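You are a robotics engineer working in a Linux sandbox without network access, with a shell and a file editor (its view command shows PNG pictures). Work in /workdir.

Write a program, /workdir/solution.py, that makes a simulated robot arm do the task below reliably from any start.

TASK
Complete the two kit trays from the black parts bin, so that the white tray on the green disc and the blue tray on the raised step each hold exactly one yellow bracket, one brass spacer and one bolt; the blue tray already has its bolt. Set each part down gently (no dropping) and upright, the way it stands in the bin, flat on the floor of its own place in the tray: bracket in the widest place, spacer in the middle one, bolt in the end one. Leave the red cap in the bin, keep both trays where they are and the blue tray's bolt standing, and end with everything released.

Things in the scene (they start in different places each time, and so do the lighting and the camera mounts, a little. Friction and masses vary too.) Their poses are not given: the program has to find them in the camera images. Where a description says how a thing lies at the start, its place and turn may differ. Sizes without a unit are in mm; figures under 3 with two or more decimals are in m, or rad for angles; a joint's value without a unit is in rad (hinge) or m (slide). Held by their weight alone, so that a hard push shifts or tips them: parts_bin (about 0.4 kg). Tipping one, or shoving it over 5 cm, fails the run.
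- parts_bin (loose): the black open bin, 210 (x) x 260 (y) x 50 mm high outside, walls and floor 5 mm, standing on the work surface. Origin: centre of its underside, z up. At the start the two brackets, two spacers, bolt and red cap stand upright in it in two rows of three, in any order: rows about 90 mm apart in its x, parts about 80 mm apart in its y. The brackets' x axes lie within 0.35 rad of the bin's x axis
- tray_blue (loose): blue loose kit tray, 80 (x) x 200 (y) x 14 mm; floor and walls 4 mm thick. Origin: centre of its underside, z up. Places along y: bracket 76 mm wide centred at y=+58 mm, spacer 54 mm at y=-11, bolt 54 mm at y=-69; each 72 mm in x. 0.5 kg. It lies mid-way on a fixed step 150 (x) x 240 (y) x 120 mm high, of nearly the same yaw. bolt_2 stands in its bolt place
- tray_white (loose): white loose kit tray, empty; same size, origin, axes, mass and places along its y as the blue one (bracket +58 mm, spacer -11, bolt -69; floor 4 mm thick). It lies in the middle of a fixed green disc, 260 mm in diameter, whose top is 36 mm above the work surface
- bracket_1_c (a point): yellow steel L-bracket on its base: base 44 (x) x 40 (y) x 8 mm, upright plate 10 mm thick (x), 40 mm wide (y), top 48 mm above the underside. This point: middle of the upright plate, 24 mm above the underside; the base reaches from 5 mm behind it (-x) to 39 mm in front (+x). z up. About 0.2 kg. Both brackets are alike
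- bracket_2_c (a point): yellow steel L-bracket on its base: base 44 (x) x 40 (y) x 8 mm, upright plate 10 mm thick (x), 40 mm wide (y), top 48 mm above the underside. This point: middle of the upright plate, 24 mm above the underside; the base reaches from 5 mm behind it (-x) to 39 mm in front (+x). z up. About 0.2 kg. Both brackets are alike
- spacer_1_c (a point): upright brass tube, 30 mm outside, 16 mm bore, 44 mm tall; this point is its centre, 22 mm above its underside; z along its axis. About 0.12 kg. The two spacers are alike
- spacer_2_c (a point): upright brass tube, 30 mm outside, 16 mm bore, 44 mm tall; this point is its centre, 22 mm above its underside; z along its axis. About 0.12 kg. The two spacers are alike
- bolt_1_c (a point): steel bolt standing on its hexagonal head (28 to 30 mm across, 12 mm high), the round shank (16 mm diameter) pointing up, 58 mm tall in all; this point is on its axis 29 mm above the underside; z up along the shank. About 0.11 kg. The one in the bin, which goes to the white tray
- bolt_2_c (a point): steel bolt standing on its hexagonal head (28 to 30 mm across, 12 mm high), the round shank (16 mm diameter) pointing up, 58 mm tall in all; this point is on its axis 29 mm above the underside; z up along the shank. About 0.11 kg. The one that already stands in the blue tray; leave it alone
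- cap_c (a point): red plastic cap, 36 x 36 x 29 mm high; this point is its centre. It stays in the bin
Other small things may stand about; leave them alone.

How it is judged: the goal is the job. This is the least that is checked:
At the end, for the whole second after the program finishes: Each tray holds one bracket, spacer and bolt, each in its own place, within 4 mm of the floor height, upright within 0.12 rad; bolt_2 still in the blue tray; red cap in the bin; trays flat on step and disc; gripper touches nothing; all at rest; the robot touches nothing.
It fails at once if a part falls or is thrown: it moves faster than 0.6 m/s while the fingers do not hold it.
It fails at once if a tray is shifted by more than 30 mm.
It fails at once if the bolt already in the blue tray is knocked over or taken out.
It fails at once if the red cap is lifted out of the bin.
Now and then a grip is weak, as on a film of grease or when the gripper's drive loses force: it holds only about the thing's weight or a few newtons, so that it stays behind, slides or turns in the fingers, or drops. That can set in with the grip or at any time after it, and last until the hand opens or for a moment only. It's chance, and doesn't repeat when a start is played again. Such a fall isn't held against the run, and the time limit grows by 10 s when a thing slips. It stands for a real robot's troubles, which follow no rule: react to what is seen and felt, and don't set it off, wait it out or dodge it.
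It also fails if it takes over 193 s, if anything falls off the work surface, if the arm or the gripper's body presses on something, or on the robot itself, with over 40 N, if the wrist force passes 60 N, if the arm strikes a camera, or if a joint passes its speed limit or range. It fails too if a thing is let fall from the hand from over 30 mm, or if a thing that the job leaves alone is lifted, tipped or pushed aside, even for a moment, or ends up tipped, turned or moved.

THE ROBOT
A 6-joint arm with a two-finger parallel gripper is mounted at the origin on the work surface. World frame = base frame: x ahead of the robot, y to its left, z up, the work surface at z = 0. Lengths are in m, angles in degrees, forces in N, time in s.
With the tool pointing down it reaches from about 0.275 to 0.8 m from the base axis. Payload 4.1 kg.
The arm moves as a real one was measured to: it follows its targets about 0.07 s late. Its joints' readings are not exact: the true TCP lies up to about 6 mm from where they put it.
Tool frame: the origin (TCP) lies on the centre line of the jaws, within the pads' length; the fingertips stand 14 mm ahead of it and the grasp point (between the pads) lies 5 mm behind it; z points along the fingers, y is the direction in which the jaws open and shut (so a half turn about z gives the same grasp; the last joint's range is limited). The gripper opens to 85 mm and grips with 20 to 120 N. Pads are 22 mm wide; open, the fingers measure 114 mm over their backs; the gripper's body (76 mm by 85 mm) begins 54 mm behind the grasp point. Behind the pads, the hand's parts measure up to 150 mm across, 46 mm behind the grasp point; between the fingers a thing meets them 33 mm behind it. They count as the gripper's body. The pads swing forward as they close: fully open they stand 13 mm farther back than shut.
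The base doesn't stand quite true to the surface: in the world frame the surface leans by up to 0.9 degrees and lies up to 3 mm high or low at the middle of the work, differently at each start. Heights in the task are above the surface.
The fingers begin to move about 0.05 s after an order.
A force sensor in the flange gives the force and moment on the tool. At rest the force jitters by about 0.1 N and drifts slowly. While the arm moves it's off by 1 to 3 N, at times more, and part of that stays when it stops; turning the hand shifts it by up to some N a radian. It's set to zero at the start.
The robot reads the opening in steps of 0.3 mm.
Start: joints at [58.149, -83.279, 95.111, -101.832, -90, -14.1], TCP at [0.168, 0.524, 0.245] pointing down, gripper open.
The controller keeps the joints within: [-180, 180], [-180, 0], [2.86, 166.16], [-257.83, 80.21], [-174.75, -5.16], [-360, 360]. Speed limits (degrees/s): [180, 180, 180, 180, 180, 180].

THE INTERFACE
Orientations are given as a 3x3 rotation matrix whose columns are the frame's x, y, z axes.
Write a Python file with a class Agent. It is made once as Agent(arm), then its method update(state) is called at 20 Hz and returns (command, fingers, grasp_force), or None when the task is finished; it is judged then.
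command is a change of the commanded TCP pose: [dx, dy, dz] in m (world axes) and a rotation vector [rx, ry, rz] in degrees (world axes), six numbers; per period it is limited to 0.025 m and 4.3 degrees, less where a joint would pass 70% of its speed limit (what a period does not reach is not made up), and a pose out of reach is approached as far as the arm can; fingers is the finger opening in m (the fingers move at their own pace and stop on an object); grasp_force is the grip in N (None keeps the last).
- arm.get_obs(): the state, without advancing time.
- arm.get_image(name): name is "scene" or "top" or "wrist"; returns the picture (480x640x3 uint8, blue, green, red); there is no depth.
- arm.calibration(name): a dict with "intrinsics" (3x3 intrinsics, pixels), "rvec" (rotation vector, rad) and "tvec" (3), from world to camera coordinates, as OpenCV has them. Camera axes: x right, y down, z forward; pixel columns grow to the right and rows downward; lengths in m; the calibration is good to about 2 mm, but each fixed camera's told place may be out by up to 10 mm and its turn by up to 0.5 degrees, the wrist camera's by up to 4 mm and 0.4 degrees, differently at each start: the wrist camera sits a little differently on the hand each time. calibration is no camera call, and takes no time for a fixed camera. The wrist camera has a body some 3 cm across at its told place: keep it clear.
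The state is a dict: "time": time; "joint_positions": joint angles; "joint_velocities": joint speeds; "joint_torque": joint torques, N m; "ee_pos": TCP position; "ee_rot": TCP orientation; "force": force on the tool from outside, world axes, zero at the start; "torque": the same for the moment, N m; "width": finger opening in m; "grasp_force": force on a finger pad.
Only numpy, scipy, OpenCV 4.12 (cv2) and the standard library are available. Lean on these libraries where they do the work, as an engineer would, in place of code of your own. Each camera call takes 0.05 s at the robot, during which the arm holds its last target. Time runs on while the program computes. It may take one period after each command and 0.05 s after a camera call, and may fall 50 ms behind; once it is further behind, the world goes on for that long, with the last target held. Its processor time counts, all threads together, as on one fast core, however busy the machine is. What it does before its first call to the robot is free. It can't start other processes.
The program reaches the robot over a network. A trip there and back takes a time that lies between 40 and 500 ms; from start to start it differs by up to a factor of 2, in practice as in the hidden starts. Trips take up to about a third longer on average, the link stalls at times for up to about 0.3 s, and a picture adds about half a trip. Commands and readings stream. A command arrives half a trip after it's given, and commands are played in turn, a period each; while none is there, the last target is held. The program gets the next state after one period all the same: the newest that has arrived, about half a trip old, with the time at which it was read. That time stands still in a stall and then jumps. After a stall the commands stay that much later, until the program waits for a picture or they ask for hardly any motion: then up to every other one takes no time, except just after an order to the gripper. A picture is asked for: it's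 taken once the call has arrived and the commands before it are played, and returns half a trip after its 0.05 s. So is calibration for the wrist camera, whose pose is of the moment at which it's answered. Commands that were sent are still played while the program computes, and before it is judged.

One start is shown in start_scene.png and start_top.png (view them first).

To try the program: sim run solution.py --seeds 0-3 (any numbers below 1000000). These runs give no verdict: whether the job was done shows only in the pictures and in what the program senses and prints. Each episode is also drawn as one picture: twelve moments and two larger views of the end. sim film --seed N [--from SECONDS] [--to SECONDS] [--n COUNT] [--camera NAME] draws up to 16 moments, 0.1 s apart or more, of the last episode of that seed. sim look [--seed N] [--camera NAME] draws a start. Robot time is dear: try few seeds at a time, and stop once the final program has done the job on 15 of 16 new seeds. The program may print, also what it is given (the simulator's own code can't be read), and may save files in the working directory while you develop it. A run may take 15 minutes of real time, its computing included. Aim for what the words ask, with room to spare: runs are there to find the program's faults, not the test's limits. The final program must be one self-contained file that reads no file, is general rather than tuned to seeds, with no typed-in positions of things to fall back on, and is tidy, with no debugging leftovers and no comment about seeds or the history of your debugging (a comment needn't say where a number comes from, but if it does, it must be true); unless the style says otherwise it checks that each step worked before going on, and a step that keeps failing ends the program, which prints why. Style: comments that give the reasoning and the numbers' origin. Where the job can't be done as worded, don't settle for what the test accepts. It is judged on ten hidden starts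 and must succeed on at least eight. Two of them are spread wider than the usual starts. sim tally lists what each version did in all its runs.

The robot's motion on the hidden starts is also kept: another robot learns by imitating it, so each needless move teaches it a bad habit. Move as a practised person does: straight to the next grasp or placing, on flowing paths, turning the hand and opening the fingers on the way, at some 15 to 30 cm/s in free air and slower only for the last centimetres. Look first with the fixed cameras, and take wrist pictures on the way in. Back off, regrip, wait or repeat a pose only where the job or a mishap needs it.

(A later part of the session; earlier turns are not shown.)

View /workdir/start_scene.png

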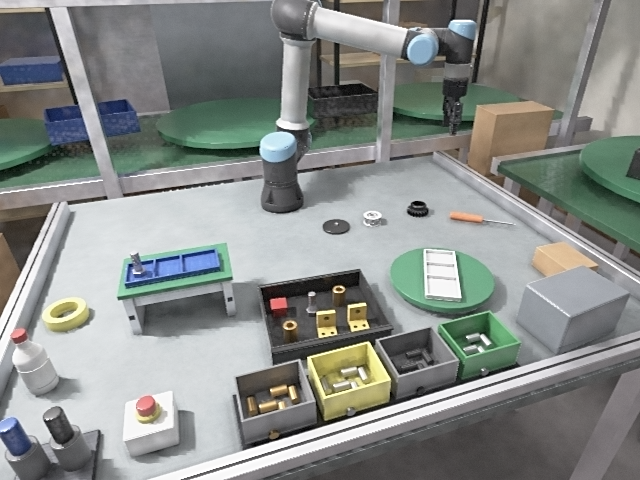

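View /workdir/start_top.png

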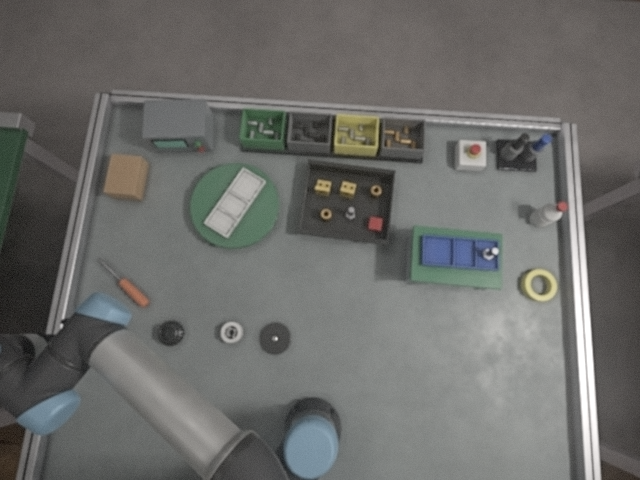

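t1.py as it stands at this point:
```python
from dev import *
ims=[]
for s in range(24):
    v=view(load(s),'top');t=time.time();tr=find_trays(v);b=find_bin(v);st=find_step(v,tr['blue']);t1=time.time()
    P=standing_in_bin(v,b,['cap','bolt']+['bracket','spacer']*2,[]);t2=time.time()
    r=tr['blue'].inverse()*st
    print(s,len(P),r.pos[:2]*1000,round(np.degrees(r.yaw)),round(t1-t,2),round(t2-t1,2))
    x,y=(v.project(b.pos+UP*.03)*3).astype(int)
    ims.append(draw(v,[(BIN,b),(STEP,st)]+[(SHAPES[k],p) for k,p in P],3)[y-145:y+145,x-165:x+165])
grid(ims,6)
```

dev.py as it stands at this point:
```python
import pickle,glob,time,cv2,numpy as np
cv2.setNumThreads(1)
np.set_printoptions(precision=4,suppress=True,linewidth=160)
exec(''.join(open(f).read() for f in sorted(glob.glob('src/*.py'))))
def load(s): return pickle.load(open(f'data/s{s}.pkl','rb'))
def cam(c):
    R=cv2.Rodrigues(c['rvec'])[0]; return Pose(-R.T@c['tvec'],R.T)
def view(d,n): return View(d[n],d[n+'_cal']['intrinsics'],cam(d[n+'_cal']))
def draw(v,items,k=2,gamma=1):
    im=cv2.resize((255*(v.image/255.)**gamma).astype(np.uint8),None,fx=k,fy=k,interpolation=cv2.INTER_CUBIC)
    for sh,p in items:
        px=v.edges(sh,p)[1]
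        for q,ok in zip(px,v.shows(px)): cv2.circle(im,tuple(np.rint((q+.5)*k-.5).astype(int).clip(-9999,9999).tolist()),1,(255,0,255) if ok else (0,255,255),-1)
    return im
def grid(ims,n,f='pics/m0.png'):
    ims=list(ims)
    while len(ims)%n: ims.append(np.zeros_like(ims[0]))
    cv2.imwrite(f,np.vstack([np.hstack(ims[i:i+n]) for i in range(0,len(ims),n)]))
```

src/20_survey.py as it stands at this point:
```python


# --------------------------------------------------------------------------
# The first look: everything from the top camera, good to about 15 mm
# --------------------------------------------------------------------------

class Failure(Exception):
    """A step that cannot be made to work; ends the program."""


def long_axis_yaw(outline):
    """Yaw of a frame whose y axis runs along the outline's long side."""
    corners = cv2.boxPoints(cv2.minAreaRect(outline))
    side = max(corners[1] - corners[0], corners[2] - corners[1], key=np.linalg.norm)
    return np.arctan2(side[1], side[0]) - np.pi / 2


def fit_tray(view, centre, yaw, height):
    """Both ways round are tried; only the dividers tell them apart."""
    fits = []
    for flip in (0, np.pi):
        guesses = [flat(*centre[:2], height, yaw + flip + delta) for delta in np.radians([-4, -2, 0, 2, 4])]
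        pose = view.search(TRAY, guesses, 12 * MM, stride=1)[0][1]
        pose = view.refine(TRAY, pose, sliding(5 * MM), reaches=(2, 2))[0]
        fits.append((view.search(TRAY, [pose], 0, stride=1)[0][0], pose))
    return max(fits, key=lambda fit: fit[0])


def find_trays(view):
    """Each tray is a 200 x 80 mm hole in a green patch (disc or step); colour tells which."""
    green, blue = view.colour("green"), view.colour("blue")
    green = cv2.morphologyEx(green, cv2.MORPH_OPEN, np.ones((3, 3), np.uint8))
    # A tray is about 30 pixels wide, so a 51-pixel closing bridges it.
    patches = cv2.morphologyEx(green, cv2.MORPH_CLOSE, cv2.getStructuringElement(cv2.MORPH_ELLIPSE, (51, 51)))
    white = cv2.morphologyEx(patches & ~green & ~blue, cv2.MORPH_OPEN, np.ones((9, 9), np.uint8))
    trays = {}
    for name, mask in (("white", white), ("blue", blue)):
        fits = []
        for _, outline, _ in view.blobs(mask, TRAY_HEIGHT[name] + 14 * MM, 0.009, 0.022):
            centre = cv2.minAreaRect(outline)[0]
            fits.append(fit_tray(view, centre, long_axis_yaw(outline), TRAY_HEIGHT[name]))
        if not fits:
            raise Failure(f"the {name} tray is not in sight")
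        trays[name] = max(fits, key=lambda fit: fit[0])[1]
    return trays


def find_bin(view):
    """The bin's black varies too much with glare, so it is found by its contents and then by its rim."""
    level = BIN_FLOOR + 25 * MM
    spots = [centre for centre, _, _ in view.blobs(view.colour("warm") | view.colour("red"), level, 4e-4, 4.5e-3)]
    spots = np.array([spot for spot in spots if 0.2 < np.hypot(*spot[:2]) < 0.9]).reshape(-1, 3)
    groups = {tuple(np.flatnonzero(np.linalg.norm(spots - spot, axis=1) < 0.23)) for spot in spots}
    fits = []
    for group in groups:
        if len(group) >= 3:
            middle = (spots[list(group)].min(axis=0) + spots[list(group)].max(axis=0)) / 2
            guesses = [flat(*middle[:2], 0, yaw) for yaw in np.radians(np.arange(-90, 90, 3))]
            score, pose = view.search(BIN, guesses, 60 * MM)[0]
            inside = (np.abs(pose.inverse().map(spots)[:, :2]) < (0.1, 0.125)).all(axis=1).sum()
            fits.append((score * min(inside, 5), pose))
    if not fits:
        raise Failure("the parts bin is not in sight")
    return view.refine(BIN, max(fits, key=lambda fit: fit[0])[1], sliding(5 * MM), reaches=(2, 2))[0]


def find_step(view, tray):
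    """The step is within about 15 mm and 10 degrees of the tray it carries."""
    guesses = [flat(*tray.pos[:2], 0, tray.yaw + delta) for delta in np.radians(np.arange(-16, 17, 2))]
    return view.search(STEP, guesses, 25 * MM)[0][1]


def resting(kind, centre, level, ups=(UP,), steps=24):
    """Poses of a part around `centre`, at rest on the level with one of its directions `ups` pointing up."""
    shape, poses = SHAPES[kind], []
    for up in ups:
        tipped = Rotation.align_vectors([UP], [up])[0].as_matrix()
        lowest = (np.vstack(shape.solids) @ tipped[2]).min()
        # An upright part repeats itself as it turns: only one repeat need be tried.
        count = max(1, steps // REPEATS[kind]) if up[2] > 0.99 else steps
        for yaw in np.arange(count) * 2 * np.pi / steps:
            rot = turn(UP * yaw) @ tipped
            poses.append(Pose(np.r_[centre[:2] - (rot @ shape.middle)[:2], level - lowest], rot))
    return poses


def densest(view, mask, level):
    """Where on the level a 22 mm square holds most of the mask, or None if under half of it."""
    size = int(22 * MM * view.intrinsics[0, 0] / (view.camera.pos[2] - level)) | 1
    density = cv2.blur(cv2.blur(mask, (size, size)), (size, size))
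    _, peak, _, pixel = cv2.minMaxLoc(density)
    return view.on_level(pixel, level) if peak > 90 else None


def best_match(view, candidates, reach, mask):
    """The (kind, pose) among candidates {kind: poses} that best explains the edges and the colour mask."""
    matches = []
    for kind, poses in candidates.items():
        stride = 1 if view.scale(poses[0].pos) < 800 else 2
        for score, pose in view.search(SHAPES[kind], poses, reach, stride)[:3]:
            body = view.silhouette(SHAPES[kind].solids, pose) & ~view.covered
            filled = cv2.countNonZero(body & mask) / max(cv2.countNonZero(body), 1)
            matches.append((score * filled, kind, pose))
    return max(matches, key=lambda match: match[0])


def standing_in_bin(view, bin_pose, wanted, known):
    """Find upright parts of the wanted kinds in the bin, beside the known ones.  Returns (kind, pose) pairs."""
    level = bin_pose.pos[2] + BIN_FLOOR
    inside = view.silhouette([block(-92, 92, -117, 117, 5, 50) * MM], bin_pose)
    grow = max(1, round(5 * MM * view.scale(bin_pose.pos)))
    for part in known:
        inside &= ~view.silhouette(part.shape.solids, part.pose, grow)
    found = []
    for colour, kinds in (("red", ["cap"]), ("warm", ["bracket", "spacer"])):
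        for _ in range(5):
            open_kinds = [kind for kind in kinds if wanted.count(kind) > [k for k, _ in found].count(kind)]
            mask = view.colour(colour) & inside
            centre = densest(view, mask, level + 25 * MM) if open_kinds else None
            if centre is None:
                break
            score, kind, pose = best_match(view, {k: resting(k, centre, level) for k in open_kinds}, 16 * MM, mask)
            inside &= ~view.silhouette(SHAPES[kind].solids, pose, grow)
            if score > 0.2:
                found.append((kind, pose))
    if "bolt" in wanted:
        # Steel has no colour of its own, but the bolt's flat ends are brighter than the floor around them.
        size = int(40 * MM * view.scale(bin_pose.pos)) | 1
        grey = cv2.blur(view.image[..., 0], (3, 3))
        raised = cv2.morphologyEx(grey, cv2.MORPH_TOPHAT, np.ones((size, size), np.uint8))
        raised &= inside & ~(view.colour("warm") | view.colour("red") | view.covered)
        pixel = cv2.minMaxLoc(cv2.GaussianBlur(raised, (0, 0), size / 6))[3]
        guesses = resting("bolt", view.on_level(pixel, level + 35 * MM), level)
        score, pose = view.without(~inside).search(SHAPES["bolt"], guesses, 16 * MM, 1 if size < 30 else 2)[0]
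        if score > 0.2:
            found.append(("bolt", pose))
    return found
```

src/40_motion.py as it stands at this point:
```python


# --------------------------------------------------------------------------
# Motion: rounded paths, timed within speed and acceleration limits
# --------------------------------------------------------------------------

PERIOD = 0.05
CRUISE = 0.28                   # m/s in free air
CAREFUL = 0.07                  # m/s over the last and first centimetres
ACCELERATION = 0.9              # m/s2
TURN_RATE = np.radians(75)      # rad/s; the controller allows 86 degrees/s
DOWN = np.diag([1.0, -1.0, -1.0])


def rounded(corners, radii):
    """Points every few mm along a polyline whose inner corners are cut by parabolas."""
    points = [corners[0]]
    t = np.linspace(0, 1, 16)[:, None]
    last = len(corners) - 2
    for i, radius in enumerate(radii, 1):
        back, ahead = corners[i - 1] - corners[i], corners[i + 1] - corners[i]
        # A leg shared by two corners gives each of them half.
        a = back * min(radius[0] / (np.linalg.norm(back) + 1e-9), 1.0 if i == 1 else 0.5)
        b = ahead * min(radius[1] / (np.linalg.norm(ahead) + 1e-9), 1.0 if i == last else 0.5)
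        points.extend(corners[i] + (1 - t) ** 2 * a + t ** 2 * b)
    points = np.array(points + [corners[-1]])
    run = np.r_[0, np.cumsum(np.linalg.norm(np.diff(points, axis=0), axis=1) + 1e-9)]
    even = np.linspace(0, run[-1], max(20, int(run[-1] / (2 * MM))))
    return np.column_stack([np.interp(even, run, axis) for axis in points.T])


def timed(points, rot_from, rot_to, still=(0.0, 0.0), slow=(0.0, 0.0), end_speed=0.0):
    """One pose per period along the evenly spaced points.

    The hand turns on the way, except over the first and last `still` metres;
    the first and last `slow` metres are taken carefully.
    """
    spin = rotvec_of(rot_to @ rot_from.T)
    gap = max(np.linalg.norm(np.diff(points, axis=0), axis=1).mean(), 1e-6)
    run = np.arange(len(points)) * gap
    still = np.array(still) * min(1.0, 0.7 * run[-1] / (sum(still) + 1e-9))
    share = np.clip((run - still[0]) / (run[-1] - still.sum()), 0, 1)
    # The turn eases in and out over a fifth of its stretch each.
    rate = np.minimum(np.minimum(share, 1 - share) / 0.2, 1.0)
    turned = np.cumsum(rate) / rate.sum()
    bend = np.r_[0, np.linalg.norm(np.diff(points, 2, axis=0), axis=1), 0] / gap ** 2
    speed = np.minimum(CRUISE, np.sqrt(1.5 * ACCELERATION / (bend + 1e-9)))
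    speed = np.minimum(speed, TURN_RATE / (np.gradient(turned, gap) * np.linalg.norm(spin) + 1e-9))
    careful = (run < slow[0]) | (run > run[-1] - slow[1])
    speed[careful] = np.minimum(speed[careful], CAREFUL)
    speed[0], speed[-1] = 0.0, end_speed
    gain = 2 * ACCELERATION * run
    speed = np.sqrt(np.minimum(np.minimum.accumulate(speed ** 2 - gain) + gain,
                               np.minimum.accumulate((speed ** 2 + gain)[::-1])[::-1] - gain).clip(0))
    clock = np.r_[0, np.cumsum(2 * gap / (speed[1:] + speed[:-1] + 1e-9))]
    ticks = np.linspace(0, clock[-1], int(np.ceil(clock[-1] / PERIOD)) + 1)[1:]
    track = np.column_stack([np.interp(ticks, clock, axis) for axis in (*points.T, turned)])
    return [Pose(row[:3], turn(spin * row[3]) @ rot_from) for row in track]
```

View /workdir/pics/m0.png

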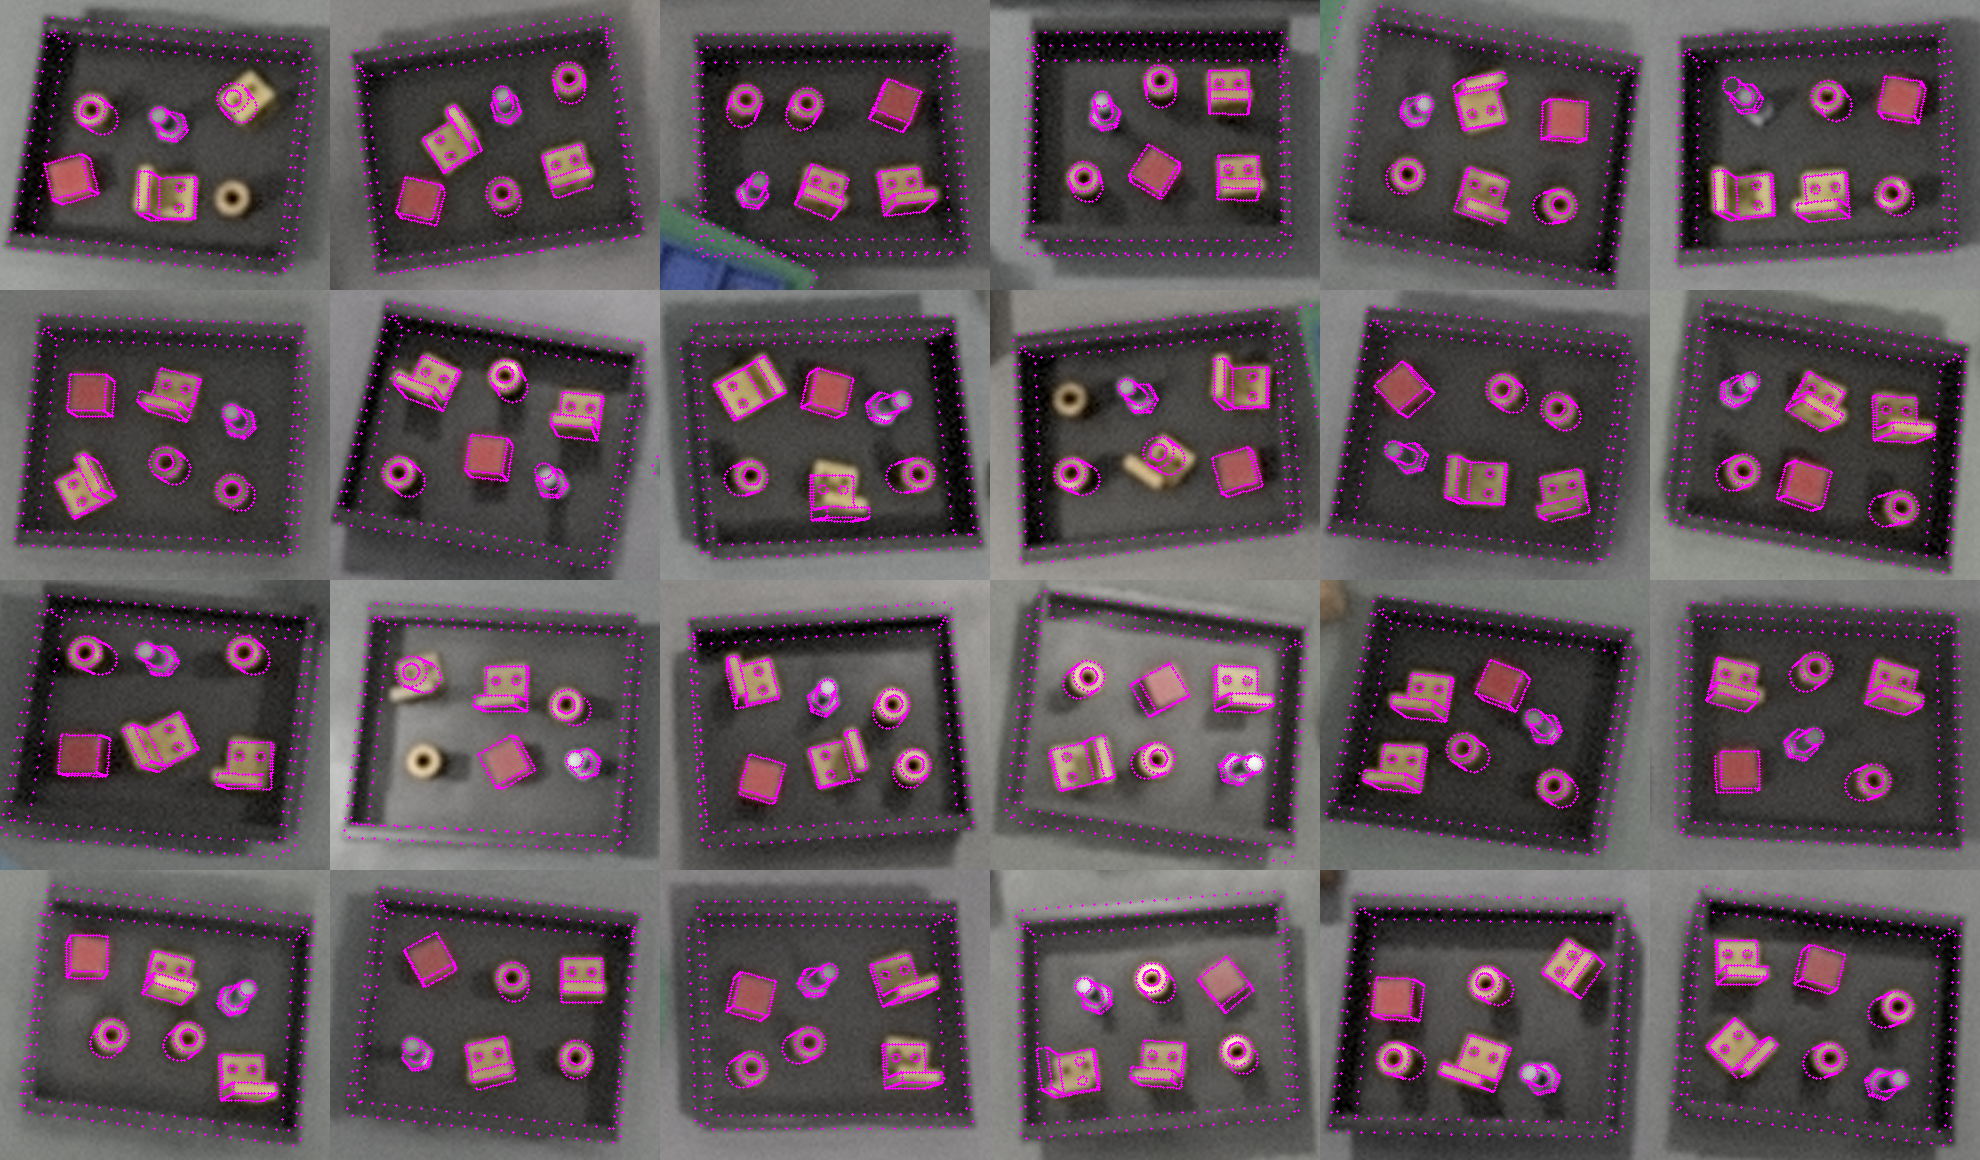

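```bash
cd /workdir; python3 - <<'E'
s=open('src/20_survey.py').read()
a=s.index("def best_match");b=s.index("def standing_in_bin")
s=s[:a]+'''def best_match(view, candidates, centre, mask):
    """The (score, kind, pose) among candidates {kind: poses} that best explains edges and colour at `centre`."""
    scale = view.scale(centre)
    near = cv2.circle(np.zeros_like(mask), np.rint(view.project(centre)).astype(int).tolist(),
                      int(33 * MM * scale), 255, -1) & mask
    matches = []
    for kind, poses in candidates.items():
        for score, pose in view.search(SHAPES[kind], poses, 16 * MM, 1 if scale < 800 else 2)[:5]:
            body = view.silhouette(SHAPES[kind].solids, pose) & ~view.covered
            overlap = cv2.countNonZero(body & mask) / max(cv2.countNonZero(body | near), 1)
            matches.append((score * overlap ** 2, kind, pose))
    return max(matches, key=lambda match: match[0])


'''+s[b:]
s=s.replace("open_kinds}, 16 * MM, mask)","open_kinds}, centre, mask)").replace('''            if score > 0.2:
                found.append((kind''','''            if score > 0.08:
                found.append((kind''')
open('src/20_survey.py','w').write(s)

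s=open('src/40_motion.py').read()
a=s.index("def rounded");b=s.index("def timed")
s=s[:a]+'''def evenly(points, gap=2 * MM):
    run = np.r_[0, np.cumsum(np.linalg.norm(np.diff(points, axis=0), axis=1) + 1e-9)]
    even = np.linspace(0, run[-1], max(20, int(run[-1] / gap)))
    return np.column_stack([np.interp(even, run, axis) for axis in points.T])


def rounded(corners, blend):
    """Evenly spaced points along a polyline, smoothed over `blend` metres.

    A right-angled corner is cut by 0.56 blend.  Mirroring about the ends keeps them in place.
    """
    points = evenly(np.array(corners))
    count = len(points)
    gap = np.linalg.norm(np.diff(points, axis=0), axis=1).mean() + 1e-9
    padded = np.pad(points, ((count - 1, count - 1), (0, 0)), "reflect", reflect_type="odd")
    return evenly(gaussian_filter1d(padded, min(blend / gap, count / 5), axis=0)[count - 1:2 * count - 1])


'''+s[b:]
open('src/40_motion.py','w').write(s)
E
cat >> src/30_hand.py <<'E'


def surface_points(solid, spacing):
    """Points about `spacing` apart all over a convex solid."""
    points = [solid]
    for triangle in solid[ConvexHull(solid).simplices]:
        count = int(np.linalg.norm(triangle - np.roll(triangle, 1, axis=0), axis=1).max() / spacing) + 1
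        i, j = np.tril_indices(count + 1)
        points.append(np.c_[count - i, i - j, j] @ triangle / count)
    points = np.vstack(points)
    return points[np.unique(np.floor(points / spacing), axis=0, return_index=True)[1]]


@lru_cache(maxsize=None)
def hand_points(opening_mm):
    """Points on the hand in the tool frame, and the height each should keep above things.

    Only the fingers may come near a surface.  The body is taken at its full 76 x 85 mm;
    the camera is a 38 mm cube, for its 30 mm and the doubt about its place.
    """
    solids = hand_solids(opening_mm * MM)
    fingers = np.vstack([surface_points(solid, 6 * MM) for solid in solids[0:6:3]])
    bulk = solids[1:3] + solids[4:6] + [block(-38, 38, -42.5, 42.5, -59, -160) * MM,
                                        block(51, 89, 5, 43, -109, -147) * MM]
    bulk = np.vstack([surface_points(solid, 14 * MM) for solid in bulk])
    return np.vstack([fingers, bulk]), np.r_[np.full(len(fingers), 1 * MM), np.full(len(bulk), 8 * MM)]
E
cat > src/50_cell.py <<'E'


# --------------------------------------------------------------------------
# What stands where, and how much room there is around it
# --------------------------------------------------------------------------

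@dataclass(eq=False)
class Part:
    kind: str
    pose: Pose
    tray: str = ""          # the tray in which it has been seen standing in its place
    close_up: bool = False  # the pose comes from the wrist camera, not just the top one

    @property
    def shape(self):
        return SHAPES[self.kind]

    @property
    def centre(self):
        return self.pose.map(self.shape.middle)


class Relief:
    """Height map of the cell in 2 mm squares, to which solids are added from above."""

    CELL = 2 * MM
    CORNER = np.array([-0.1, -0.8])
    DATUM = -30 * MM        # heights are kept as bytes, in mm above this

    def __init__(self, level):
        self.heights = np.full((550, 800), round((level - self.DATUM) / MM), np.uint8)

    def add(self, solids, pose):
        for solid in solids:
            points = pose.map(solid)
            cells = np.rint((points[:, :2] - self.CORNER) / self.CELL).astype(np.int32).clip(0, (549, 799))
            low, high = cells.min(axis=0), cells.max(axis=0) + 1
            patch = np.zeros(high - low, np.uint8)
            top = min(255, round((points[:, 2].max() - self.DATUM) / MM))
            cv2.fillConvexPoly(patch, cv2.convexHull(np.ascontiguousarray((cells - low)[:, ::-1])), top)
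            window = self.heights[low[0]:high[0], low[1]:high[1]]
            np.maximum(window, patch, out=window)

    def widened(self, cells=1):
        """Everything made wider by that many squares (in an octagon, near enough to a circle)."""
        wider = copy(self)
        for i in range(cells):
            kernel = cv2.getStructuringElement((cv2.MORPH_CROSS, cv2.MORPH_RECT)[i % 2], (3, 3))
            wider.heights = cv2.dilate(wider.heights, kernel)
        return wider

    def at(self, points):
        cells = np.rint((points[..., :2] - self.CORNER) / self.CELL).astype(int)
        return self.heights[cells[..., 0].clip(0, 549), cells[..., 1].clip(0, 799)] * MM + self.DATUM

    def margins(self, poses, opening):
        """Sideways room in mm (0 to 12, or -1 for none) of the hand at each pose."""
        local, keep_above = hand_points(round(opening / MM))
        points = np.array([pose.map(local) for pose in poses])
        points[..., 2] -= keep_above
        owner, index = np.nonzero(self.widened(6).at(points) > points[..., 2])
        near = points[owner, index]
        margins = np.full(len(poses), 12)
        for cells in range(6, -1, -1):
            hit = self.widened(cells).at(near) > near[:, 2]
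            margins[owner[hit]] = max(2 * cells - 2, -1)
            owner, near = owner[hit], near[hit]
        return margins


TRAY_SOLIDS = [solid * MM for solid in [block(-40, 40, -100, 100, 0, 4)]
               + [block(x - 2, x + 2, -100, 100, 0, 14) for x in (-38, 38)]
               + [block(-40, 40, y - 2, y + 2, 0, 14) for y in (-98, -40, 18, 98)]]
DISC_SOLID = ring(130, 0) * MM
BIN_SOLIDS = BIN.solids + [block(-105, 105, -130, 130, 0, 5) * MM]
CONTENTS = ["cap", "bolt", "bracket", "bracket", "spacer", "spacer"]


class Cell:
    """The program's belief about the cell, in the frame in which the arm reports its pose."""

    def __init__(self, top):
        self.trays = find_trays(top)
        self.step = find_step(top, self.trays["blue"])
        self.bin = find_bin(top)
        self.close_up = set()
        self.parts = [Part(*found) for found in standing_in_bin(top, self.bin, CONTENTS, [])]
        place = self.place("blue", "bolt")
        standing = top.search(SHAPES["bolt"], resting("bolt", place.pos, place.pos[2]), 12 * MM, stride=1)[0][1]
        self.parts.append(Part("bolt", standing, tray="blue"))

    def place(self, tray, kind):
        """Middle of the floor of a place."""
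        return self.trays[tray] * Pose((0, PLACES[kind][0] * MM, TRAY_FLOOR))

    def open_places(self):
        filled = {(part.tray, part.kind) for part in self.parts}
        return [key for key in product(self.trays, PLACES) if key not in filled]

    def in_bin(self, point):
        return bool((np.abs(self.bin.inverse().map(point)[:2]) < (0.105, 0.13)).all())

    def stands_in_place(self, part, tray):
        """Upright (0.08 of the 0.12 rad allowed), on the floor and wholly between the walls."""
        corners = self.place(tray, part.kind).inverse().map(part.pose.map(np.vstack(part.shape.solids)))
        room = np.array([36, PLACES[part.kind][1] / 2]) * MM + 1.5 * MM
        return (part.pose.lean < 0.08 and abs(corners[:, 2].min()) < 4 * MM
                and bool((np.abs(corners[:, :2]) < room).all()))

    def relief(self, leave_out=()):
        relief = Relief(self.bin.pos[2])
        relief.add(BIN_SOLIDS, self.bin)
        relief.add([DISC_SOLID], self.trays["white"])
        relief.add(STEP.solids, self.step)
        for tray in self.trays.values():
            relief.add(TRAY_SOLIDS, tray)
        for part in self.parts:
            if part not in leave_out:
                relief.add(part.shape.solids, part.pose)
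        return relief

    def overhang(self, poses):
        """How far the hand's low parts reach out of the area spanned by bin, disc and step.

        The cell's other things (bottle, boxes) stand around that area, their heights unknown but under 0.2 m.
        """
        corners = np.vstack([self.bin.map(BIN_SOLIDS[-1]), self.trays["white"].map(DISC_SOLID),
                             self.step.map(STEP.solids[0])])
        sides = ConvexHull(corners[:, :2]).equations
        points = np.array([pose.map(hand_points(46)[0][::12]) for pose in poses])
        outside = (points[..., :2] @ sides[:, :2].T + sides[:, 2]).max(axis=2)
        return np.where(points[..., 2] < 0.2, outside, 0).max(axis=1).clip(0)

    def occluders(self, part):
        """Things that may hide some of the part."""
        others = [(other.shape, other.pose) for other in self.parts
                  if other is not part and np.linalg.norm(other.centre - part.centre) < 0.09]
        return others + ([(BIN, self.bin)] if self.in_bin(part.centre) else [])

    def shift(self, station, offset):
        """Move a station and what stands on it."""
        for part in self.parts:
            if part.tray == station or (station == "bin" and not part.close_up and self.in_bin(part.centre)):
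                part.pose = part.pose.shifted(offset)
        if station == "bin":
            self.bin = self.bin.shifted(offset)
        else:
            self.trays[station] = self.trays[station].shifted(offset)
        if station == "blue":
            self.step = self.step.shifted(offset)

    def study(self, view, station):
        """Refit the bin or a tray to a wrist picture.  Returns whether it was recognised."""
        shape, old = (BIN, self.bin) if station == "bin" else (TRAY, self.trays[station])
        others = [(part.shape, part.pose) for part in self.parts if part.tray == station]
        first = station not in self.close_up
        # The top camera leaves about 25 mm of doubt, an earlier wrist picture about 4 mm.
        tries = product((-8, -4, 0, 4, 8), (-0.035, 0, 0.035)) if first else [(0, 0)]
        guesses = [Pose(old.pos + UP * z * MM, turn(UP * yaw) @ old.rot) for z, yaw in tries]
        guess = view.search(shape, guesses, (30 if first else 6) * MM, 3 if first else 2)[0][1]
        pose, support = view.refine(shape, guess, sliding(3 * MM, (4 if first else 1) * MM, 0.03), others)
        if support < 0.4:
            return False
        # Most of the top camera's error is common to the whole cell.
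        for name in ["bin", *self.trays]:
            if name == station or not self.close_up:
                self.shift(name, pose.pos - old.pos)
        if station == "bin":
            self.bin = pose
        else:
            self.trays[station] = pose
        self.close_up.add(station)
        return True

    def study_part(self, view, part):
        """Refit a standing part to a wrist picture.  Returns whether it was recognised."""
        guesses = [part.pose] if part.close_up else resting(part.kind, part.centre, part.pose.pos[2])
        guess = view.search(part.shape, guesses, (7 if part.close_up else 14) * MM)[0][1]
        pose, support = view.refine(part.shape, guess, sliding(3 * MM, 1.5 * MM, 0.15), self.occluders(part))
        if support < 0.45:
            return False
        part.pose, part.close_up = pose, True
        return True

    def study_bin(self, view, wanted=None):
        """Refit the bin, the wanted part and every part not yet seen from close; then look for missing ones."""
        self.study(view, "bin")
        for part in [part for part in self.parts if not part.tray and self.in_bin(part.centre)]:
            if (part is wanted or not part.close_up) and view.share_shown(part.shape, part.pose) > 0.8:
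                if not self.study_part(view, part):
                    self.parts.remove(part)
        missing = CONTENTS + ["bolt"]
        for part in self.parts:
            missing.remove(part.kind)
        for found in standing_in_bin(view, self.bin, missing, self.parts) if missing else []:
            part = Part(*found, close_up=True)
            if self.study_part(view, part):
                self.parts.append(part)
E
cat > src/60_plan.py <<'E'


# --------------------------------------------------------------------------
# Choosing a grasp and a way to set the part down
# --------------------------------------------------------------------------

X_AXIS, Y_AXIS = np.eye(3)[:2]
JAW_ROOM = 8 * MM       # on each side of the part; the wrist camera places it to about 2 mm


@dataclass
class Grip:
    """A way to hold a part, in its own frame and in mm."""
    jaws: np.ndarray    # the direction in which the jaws shut; None on a round part
    width: float
    tip: tuple          # where the fingertips go on a standing part: above the 10 mm tray walls
    cost: float = 0.0


GRIPS = {
    # Flat pads on the plate's faces square the bracket up; its narrow sides are the second choice.
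    "bracket": [Grip(X_AXIS, 10, (0, 0, 15)), Grip(Y_AXIS, 40, (2, 0, 15), cost=2.5)],
    "spacer": [Grip(None, 30, (0, 0, 15))],
    "bolt": [Grip(None, 16, (0, 0, 17))],
}


@dataclass
class Move:
    """One pick and place.  Poses are the hand's."""
    part: Part
    tray: str
    width: float
    pick: Pose
    put: Pose
    cost: float

    @property
    def opening(self):
        return self.width + 2 * JAW_ROOM


def hand_at(tip, jaws, approach, width):
    """Hand pose that has its fingertips, shut to `width` mm, at `tip` (mm)."""
    return Pose((np.asarray(tip) - approach * fingertip(width)) * MM, np.c_[np.cross(jaws, approach), jaws, approach])


def spins(count):
    return [flat(0, 0, 0, 2 * np.pi * i / count) for i in range(count)]


def turns_between(first, second):
    """Matrix of the angles between two lists of poses."""
    traces = np.einsum("aij,bij->ab", np.array([pose.rot for pose in first]), np.array([pose.rot for pose in second]))
    return np.arccos(((traces - 1) / 2).clip(-1, 1))


def pose_costs(cell, relief, poses, opening):
    """Price of tight spots, in the planner's unit: a quarter turn of the hand."""
    tight = np.interp(relief.margins(poses, opening), [-1, 0, 2, 4, 6, 8, 12], [1e3, 20, 8, 3, 1.2, 0.5, 0])
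    return tight + (cell.overhang(poses) - 10 * MM).clip(0) / (15 * MM)


def standing_on(floor, kind):
    """Poses of a part standing in the middle of a place; a bracket stands square to the walls."""
    centred = Pose(-SHAPES[kind].middle * (1, 1, 0))
    return [floor * spin * centred for spin in spins(4 if kind == "bracket" else 24)]


def plan(cell, parts, hand, wrist_angle):
    """The cheapest Move of one of the parts to an open place, from the hand's present pose."""
    moves = []
    for part in parts:
        relief = cell.relief(leave_out=[part])
        for grip in GRIPS[part.kind]:
            opening = grip.width * MM + 2 * JAW_ROOM
            if grip.jaws is None:
                holds = [hand_at(grip.tip, Y_AXIS, -UP, grip.width)]
                stances = [part.pose * flat(0, 0, 0, hand.yaw - part.pose.yaw) * spin for spin in spins(24)]
            else:
                holds = [hand_at(grip.tip, side * grip.jaws, -UP, grip.width) for side in (1, -1)]
                stances = [part.pose]
            for hold in holds:
                picks = [stance * hold for stance in stances]
                pick_costs = pose_costs(cell, relief, picks, opening) + turns_between([hand], picks)[0] / (np.pi / 2)
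                for tray in [tray for tray, kind in cell.open_places() if kind == part.kind]:
                    puts = [goal * hold for goal in standing_on(cell.place(tray, part.kind), part.kind)]
                    costs = pick_costs[:, None] + pose_costs(cell, relief, puts, opening)
                    costs += turns_between(picks, puts) / (np.pi / 2)
                    # The last joint turns against the hand's yaw; keep it well inside its +-360 degrees.
                    first = wrap(np.array([pose.yaw for pose in picks]) - hand.yaw)[:, None]
                    second = wrap(np.array([pose.yaw for pose in puts]) - hand.yaw - first)
                    costs += (np.abs(wrist_angle - first - second) - np.radians(200)).clip(0) * 4
                    i, j = np.unravel_index(costs.argmin(), costs.shape)
                    # The top camera can mistake which way a bracket faces, so round parts go first.
                    doubt = 3.0 if part.kind == "bracket" and not part.close_up else 0.0
                    moves.append(Move(part, tray, grip.width * MM, picks[i], puts[j], costs[i, j] + grip.cost + doubt))
    return min(moves, key=lambda move: move.cost)


def route(relief, start, goal, carried):
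    """Corners of a path that leaves and arrives vertically and arches over everything between.

    `carried` holds further points, in the tool frame, that must stay clear.
    """
    share = np.linspace(0, 1, 25)
    track = start.pos + np.outer(share, goal.pos - start.pos)
    # A straight line between the cell's sides would pass too near the base: bow it outward.
    radius = np.linalg.norm(track[:, :2], axis=1)
    bow = 4 * share * (1 - share)
    short = (min(0.38, radius[0], radius[-1]) - radius[1:-1]) / bow[1:-1]
    track[:, :2] *= (1 + max(short.max(), 0) * bow / radius)[:, None]
    # 20 mm of room beside and below: rounding the corners takes up to 12 mm of it.
    wide = relief.widened(10)
    local = np.vstack([hand_points(46)[0][::3], carried])
    spin = rotvec_of(goal.rot @ start.rot.T)
    offsets = np.vstack([local @ (turn(spin * part) @ start.rot).T for part in (0, 0.33, 0.67, 1)])
    offsets = offsets[offsets[:, 2] < 0.16]
    needed = (wide.at(track[:, None] + offsets) - offsets[:, 2]).max(axis=1) + 20 * MM
    distance = np.linalg.norm((goal.pos - start.pos)[:2])
    needed[0] = max(needed[0], start.pos[2])
    needed[-1] = max(needed[-1], goal.pos[2] + min(25 * MM, 0.2 * distance))
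    # The upper hull of the needed heights has no dips; a slight arch eases its corners.
    hull = ConvexHull(np.r_[np.c_[share, needed], [(0, -1), (1, -1)]]).vertices
    hull = np.sort(hull[hull < len(share)])
    heights = np.interp(share, share[hull], needed[hull])
    track[:, 2] = np.maximum(heights, needed[0] + share * (needed[-1] - needed[0]) + min(30 * MM, 0.1 * distance) * bow)
    return [start.pos, *track, goal.pos]
E
cat > src/70_agent.py <<'E'


# --------------------------------------------------------------------------
# The job
# --------------------------------------------------------------------------

GRIP_FORCE = 30.0
HOVER = 80 * MM         # height above a grasp or a placing from which the wrist picture is taken
CREEP = 0.012           # m/s while feeling for a floor
TOUCH = 4.0


class Agent:
    """The job is one generator; each `yield` hands a command to the robot and waits a period."""

    def __init__(self, arm):
        self.arm = arm
        self.state = self.hand = self.cell = self.mount = self.intrinsics = None
        self.opening = 85 * MM
        self.script = self.work()
        for grips in GRIPS.values():
            for grip in grips:
                hand_points(round(grip.width + 2 * JAW_ROOM / MM))

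    def update(self, state):
        self.state = state
        try:
            return next(self.script, None)
        except Failure as failure:
            print(f"Stopped at {state['time']:.1f} s: {failure}.")
            return None

    def report(self, text):
        print(f"{self.state['time']:6.1f} s  {text}")

    # ---- senses ----

    @property
    def measured(self):
        return Pose(self.state["ee_pos"], self.state["ee_rot"])

    def camera(self, name):
        told = self.arm.calibration(name)
        rot = turn(told["rvec"]).T
        return np.asarray(told["intrinsics"]), Pose(-rot @ np.ravel(told["tvec"]), rot)

    def fixed_view(self, name):
        return View(self.arm.get_image(name), *self.camera(name))

    def calibrate(self):
        self.intrinsics, camera = self.camera("wrist")
        told = self.hand.inverse() * camera
        self.mount = true_mount(View(self.arm.get_image("wrist"), self.intrinsics, told), told, self.state["width"])

    def look(self):
        """Wrist picture with the hand masked out."""
        image = self.arm.get_image("wrist")
        self.state = self.arm.get_obs()
        view = View(image, self.intrinsics, self.measured * self.mount)
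        view.covered = view.silhouette(hand_solids(self.state["width"]), self.measured, grow=2)
        return view

    # ---- moves ----

    def command(self, pose):
        change = np.r_[pose.pos - self.hand.pos, np.degrees(rotvec_of(pose.rot @ self.hand.rot.T))]
        self.hand = pose
        return change, self.opening, GRIP_FORCE

    def follow(self, poses, alarm=None):
        """Play the poses.  If the alarm goes off, brake along the path and return False."""
        for i, pose in enumerate(poses):
            if alarm and alarm():
                track = np.array([self.hand.pos] + [ahead.pos for ahead in poses[i:i + 2]])
                for ahead in (0.7, 1.15, 1.35):
                    position = [np.interp(ahead, np.arange(len(track)), axis) for axis in track.T]
                    yield self.command(Pose(position, self.hand.rot))
                return False
            yield self.command(pose)
        return True

    def travel(self, goal, held=None, opening=None, alarm=None):
        """Arch over to the goal.  `held` is a part and its pose in the tool frame."""
        carried = np.empty((0, 3))
        if held:
            # Allow for the part sliding 10 mm in the fingers unnoticed.
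            carried = held[1].map(np.vstack(held[0].shape.solids)) + UP * 10 * MM
        corners = route(self.cell.relief(leave_out=held[:1] if held else ()), self.hand, goal, carried)
        rise = corners[1][2] - corners[0][2]
        poses = timed(rounded(corners, 22 * MM), self.hand.rot, goal.rot, still=(rise, 10 * MM), slow=(4 * MM, 0))
        clear = next(i for i, pose in enumerate(poses) if pose.pos[2] > corners[1][2] - 15 * MM or pose is poses[-1])
        if not (yield from self.follow(poses[:clear], alarm)):
            return False
        self.opening = self.opening if opening is None else opening
        return (yield from self.follow(poses[clear:], alarm))

    def approach(self, goal, end_speed=0.0, alarm=None):
        """From the hover to the goal: corrections first, then a straight run in."""
        line_up = goal.pos + UP * 0.65 * (self.hand.pos - goal.pos)[2]
        points = rounded([self.hand.pos, line_up, goal.pos], 8 * MM)
        poses = timed(points, self.hand.rot, goal.rot, still=(0, 45 * MM), slow=(0, 12 * MM), end_speed=end_speed)
        return (yield from self.follow(poses, alarm))

    def wait_until(self, done, limit):
        start = self.state["time"]
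        while not done() and self.state["time"] < start + limit:
            yield self.command(self.hand)

    def bumped(self, limit):
        """An alarm for a change of force from now on."""
        before = np.array(self.state["force"])
        return lambda: np.linalg.norm(self.state["force"] - before) > limit

    def feel_down(self, depth):
        """Creep down by up to `depth` until something pushes back.  Returns whether it did."""
        lowest = self.hand.pos[2] - depth
        free = [self.state["force"][2]]
        while self.state["force"][2] - np.median(free) < TOUCH:
            free.append(self.state["force"][2])
            lead = self.measured.pos[2] - self.hand.pos[2]
            if self.hand.pos[2] <= lowest and lead < 0.3 * MM:
                return False
            # Readings come late, and stand still in a stall: never order more than 2 mm beyond them.
            step = CREEP * PERIOD if lead < 2 * MM and self.hand.pos[2] > lowest else 0.0
            yield self.command(self.hand.shifted(-UP * step))
        return True

    # ---- steps ----

    def choose(self, parts):
        return plan(self.cell, parts, self.hand, np.radians(self.state["joint_positions"][5]))

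    def fetch(self, move):
        lift = HOVER if "bin" in self.cell.close_up else HOVER + 45 * MM
        yield from self.travel(move.pick.shifted(UP * lift), opening=move.opening)
        self.cell.study_bin(self.look(), move.part)
        if move.part not in self.cell.parts:
            return None
        move = self.choose([move.part])
        self.opening = move.opening
        yield from self.approach(move.pick, alarm=self.bumped(15))
        self.opening = 0.0
        yield from self.wait_until(lambda: self.state["grasp_force"] > 0.6 * GRIP_FORCE, 1.5)
        return move

    def deliver(self, move):
        part = move.part
        in_hand = move.pick.inverse() * part.pose
        yield from self.travel(move.put.shifted(UP * HOVER), held=(part, in_hand))
        view = self.look()
        before = self.cell.trays[move.tray]
        self.cell.study(view.without(view.silhouette(part.shape.solids, self.measured * in_hand, 6)), move.tray)
        put = self.cell.trays[move.tray] * before.inverse() * move.put
        yield from self.approach(put.shifted(UP * 4 * MM), CREEP)
        touched = yield from self.feel_down(9 * MM)
        self.report(f"touch {touched} {(self.measured.pos - put.pos) / MM}")
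        self.opening = move.opening
        yield from self.wait_until(lambda: self.state["width"] > move.opening - 4 * MM, 1.5)
        self.look()
        part.pose, part.tray = self.measured * in_hand, move.tray

    def work(self):
        self.hand = self.measured
        self.cell = Cell(self.fixed_view("top"))
        self.calibrate()
        while self.cell.open_places():
            move = self.choose([part for part in self.cell.parts if not part.tray and part.kind in GRIPS])
            self.report(f"{move.part.kind} to {move.tray} {move.cost:.1f}")
            move = yield from self.fetch(move)
            if move:
                yield from self.deliver(move)
        yield from self.follow(timed(rounded([self.hand.pos, self.hand.pos + UP * HOVER], MM), self.hand.rot, self.hand.rot))
E
cat > dbg_tail.py <<'E'


import pickle as _p, time as _t, traceback as _tb
_Agent = Agent
class Agent(_Agent):
    def __init__(s, arm):
        super().__init__(arm); s._log=[]; s._pics=[]; s._id=None; s._slow=[]
    def update(s, st):
        t=_t.process_time()
        try: r=super().update(st)
        except Exception: print(_tb.format_exc()); r=None
        s._log.append((st,s.hand.pos,s.hand.rot,s.opening,_t.process_time()-t))
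        if r is None or st['time']>185:
            import os,hashlib
            s._id='%d_%d'%(round(s.cell.step.pos[0]*100),os.getpid()) if s.cell else 'x'
            _p.dump(dict(log=s._log,pics=s._pics),open('data/run_%s.pkl'%s._id,'wb')); print('log',s._id); r=None
        return r
    def _keep(s,n,v):
        import inspect
        c=s.cell
        s._pics.append(dict(name=n,who=inspect.stack()[2].function if 0 else __import__('sys')._getframe(2).f_code.co_name,image=v.image,K=v.intrinsics,cam=(v.camera.pos,v.camera.rot),covered=v.covered,state=s.state,
           parts=[(p.kind,p.pose.pos,p.pose.rot,p.tray) for p in c.parts] if c else [],trays={k:(p.pos,p.rot) for k,p in c.trays.items()} if c else {},bin=(c.bin.pos,c.bin.rot) if c else None))
        return v
    def look(s): return s._keep('wrist',super().look())
    def fixed_view(s,n): return s._keep(n,super().fixed_view(n))
E
cat > mk.sh <<'E'
cat src/*.py > solution.py; cat solution.py dbg_tail.py > dbg.py
E
sh mk.sh; python3 t1.py | awk '{printf $2" "}'; cat > t7.py <<'E'
from dev import *
for s in range(24):
    d=load(s);t=time.time();c=Cell(view(d,'top'));H=Pose(d['state']['ee_pos'],d['state']['ee_rot']);o=[];t1=time.time()-t
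    for p in c.parts:p.close_up=True
    while c.open_places():
        t=time.time();m=plan(c,[p for p in c.parts if not p.tray and p.kind in GRIPS],H,0);dt=time.time()-t
        t=time.time();route(c.relief(),H,m.pick,np.empty((0,3)));dr=time.time()-t
        o.append(f"{m.part.kind[:3]}{m.width*1e3:.0f} {m.cost:.1f} m{c.relief([m.part]).margins([m.pick,m.put],m.opening)} {dt*1e3:.0f}/{dr*1e3:.0f}ms")
        m.part.pose=m.put*m.pick.inverse()*m.part.pose;m.part.tray=m.tray;H=m.put
    print(s,round(t1,2),' | '.join(o))
E
python3 t7.py
```

```text
6 6 6 6 6 6 6 6 6 6 6 6 6 6 6 6 6 6 6 6 6 6 6 6 0 0.12 bol16 0.1 m[12 12] 103/3ms | spa30 0.2 m[12 12] 64/3ms | bra10 0.5 m[12 12] 52/2ms | spa30 1.0 m[10 12] 22/2ms | bra10 1.7 m[12 12] 15/2ms
1 0.11 bol16 0.2 m[12 12] 74/3ms | bra10 0.3 m[12 12] 66/2ms | spa30 0.3 m[12 12] 35/3ms | bra10 1.3 m[12 12] 22/3ms | spa30 1.5 m[ 6 12] 8/3ms
2 0.22 spa30 0.1 m[12 12] 82/3ms | spa30 0.0 m[12 12] 65/3ms | bra10 0.3 m[12 12] 58/3ms | bra10 0.5 m[12 12] 24/3ms | bol16 0.5 m[12 12] 7/3ms
3 0.12 bol16 0.0 m[12 12] 92/3ms | spa30 0.0 m[12 12] 68/3ms | bra10 0.4 m[12 12] 56/3ms | bra10 0.9 m[12 12] 24/3ms | spa30 1.6 m[12 12] 8/3ms
4 0.13 bol16 0.0 m[12 12] 75/3ms | spa30 0.0 m[12 12] 71/3ms | spa30 0.1 m[12 12] 53/4ms | bra10 0.9 m[10 12] 53/3ms | bra10 2.5 m[ 8 12] 17/3ms
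5 0.14 spa30 0.0 m[12 12] 77/3ms | spa30 0.6 m[10 12] 64/3ms | bol16 1.4 m[12 12] 62/3ms | bra10 2.1 m[ 8 12] 49/3ms | bra10 4.1 m[ 4 12] 17/3ms
6 0.12 bol16 0.1 m[12 12] 73/3ms | spa30 0.0 m[12 12] 68/3ms | bra10 0.3 m[12 12] 53/3ms | spa30 0.5 m[ 8 12] 23/3ms | bra10 1.7 m[12 12] 15/3ms
7 0.12 bol16 0.0 m[12 12] 77/3ms | bra10 0.3 m[12 12] 68/3ms | spa30 0.9 m[12 12] 40/4ms | bra10 2.0 m[12  8] 24/3ms | spa30 1.5 m[ 8 12] 7/3ms
8 0.12 spa30 0.0 m[12 12] 73/3ms | spa30 0.0 m[12 12] 60/3ms | bol16 0.0 m[12 12] 54/3ms | bra10 1.4 m[12 12] 46/3ms | bra10 3.8 m[ 6 12] 15/3ms
9 0.15 bol16 0.1 m[12 12] 72/3ms | bra10 0.7 m[12 12] 65/3ms | spa30 0.7 m[12 12] 36/3ms | spa30 0.3 m[10 12] 23/3ms | bra10 1.8 m[12 12] 15/2ms
10 0.16 spa30 0.0 m[12 12] 72/3ms | spa30 0.0 m[12 12] 60/3ms | bol16 0.6 m[12 10] 54/3ms | bra10 0.7 m[12 12] 45/3ms | bra10 3.4 m[ 6 12] 15/3ms
11 0.14 bol16 0.0 m[12 12] 80/3ms | spa30 0.2 m[10 12] 69/3ms | bra10 0.3 m[12 12] 54/3ms | bra10 0.2 m[12 12] 22/3ms | spa30 1.7 m[ 6 12] 7/3ms
12 0.21 bra10 0.2 m[12 12] 73/3ms | bol16 0.9 m[12 12] 43/3ms | spa30 0.5 m[ 8 12] 36/3ms | bra10 1.6 m[10 12] 23/3ms | spa30 3.8 m[ 4 12] 7/2ms
13 0.23 spa30 0.2 m[12 12] 72/3ms | bol16 0.1 m[12 12] 61/3ms | spa30 0.2 m[12 12] 53/3ms | bra10 1.7 m[12 12] 47/3ms | bra40 4.1 m[12  8] 16/3ms
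14 0.13 bol16 0.0 m[12 12] 74/3ms | spa30 0.2 m[12 12] 68/3ms | spa30 0.4 m[12 12] 54/3ms | bra10 1.0 m[12 12] 50/3ms | bra10 2.2 m[10 12] 17/3ms
15 0.13 spa30 0.0 m[12 12] 76/3ms | spa30 0.2 m[12 12] 61/3ms | bra10 0.6 m[12 12] 52/3ms | bol16 1.2 m[12 10] 23/3ms | bra10 0.4 m[12 12] 16/2ms
16 0.16 spa30 0.0 m[12 12] 81/3ms | bol16 0.3 m[12 12] 61/3ms | spa30 0.6 m[10 12] 58/3ms | bra10 1.7 m[12 12] 45/3ms | bra10 4.2 m[ 4 12] 16/3ms
17 0.12 bol16 0.1 m[12 12] 71/3ms | bra10 0.2 m[12 12] 61/3ms | bra10 0.2 m[12 12] 35/3ms | spa30 0.4 m[12 12] 20/3ms | spa30 1.2 m[12 12] 8/2ms
18 0.12 spa30 0.0 m[12 12] 72/3ms | bol16 0.0 m[12 12] 58/3ms | spa30 0.7 m[12 12] 51/3ms | bra10 0.2 m[12 12] 44/3ms | bra10 4.1 m[ 4 12] 15/2ms
19 0.11 spa30 0.0 m[12 12] 78/3ms | spa30 0.0 m[12 12] 60/3ms | bol16 0.0 m[12 12] 54/3ms | bra10 0.2 m[12 12] 48/3ms | bra10 1.0 m[10 12] 16/3ms
20 0.12 bol16 0.1 m[12 12] 72/3ms | spa30 0.1 m[12 12] 65/3ms | bra10 0.3 m[12 12] 54/2ms | spa30 0.4 m[10 12] 23/3ms | bra10 3.6 m[ 6 12] 15/2ms
21 0.13 spa30 0.0 m[12 12] 74/3ms | spa30 0.0 m[12 12] 59/3ms | bol16 0.3 m[12 12] 53/3ms | bra10 1.4 m[12 12] 46/3ms | bra10 2.0 m[10 12] 16/3ms
22 0.21 spa30 0.0 m[12 12] 75/3ms | bol16 0.7 m[12 12] 60/3ms | spa30 0.8 m[10 12] 53/2ms | bra10 1.5 m[10 12] 46/3ms | bra10 3.5 m[ 4 12] 15/3ms
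23 0.13 spa30 0.0 m[12 12] 80/3ms | spa30 0.2 m[12 12] 61/3ms | bol16 0.3 m[10 12] 54/3ms | bra10 0.6 m[12 12] 47/3ms | bra10 1.9 m[12 12] 16/3ms
```

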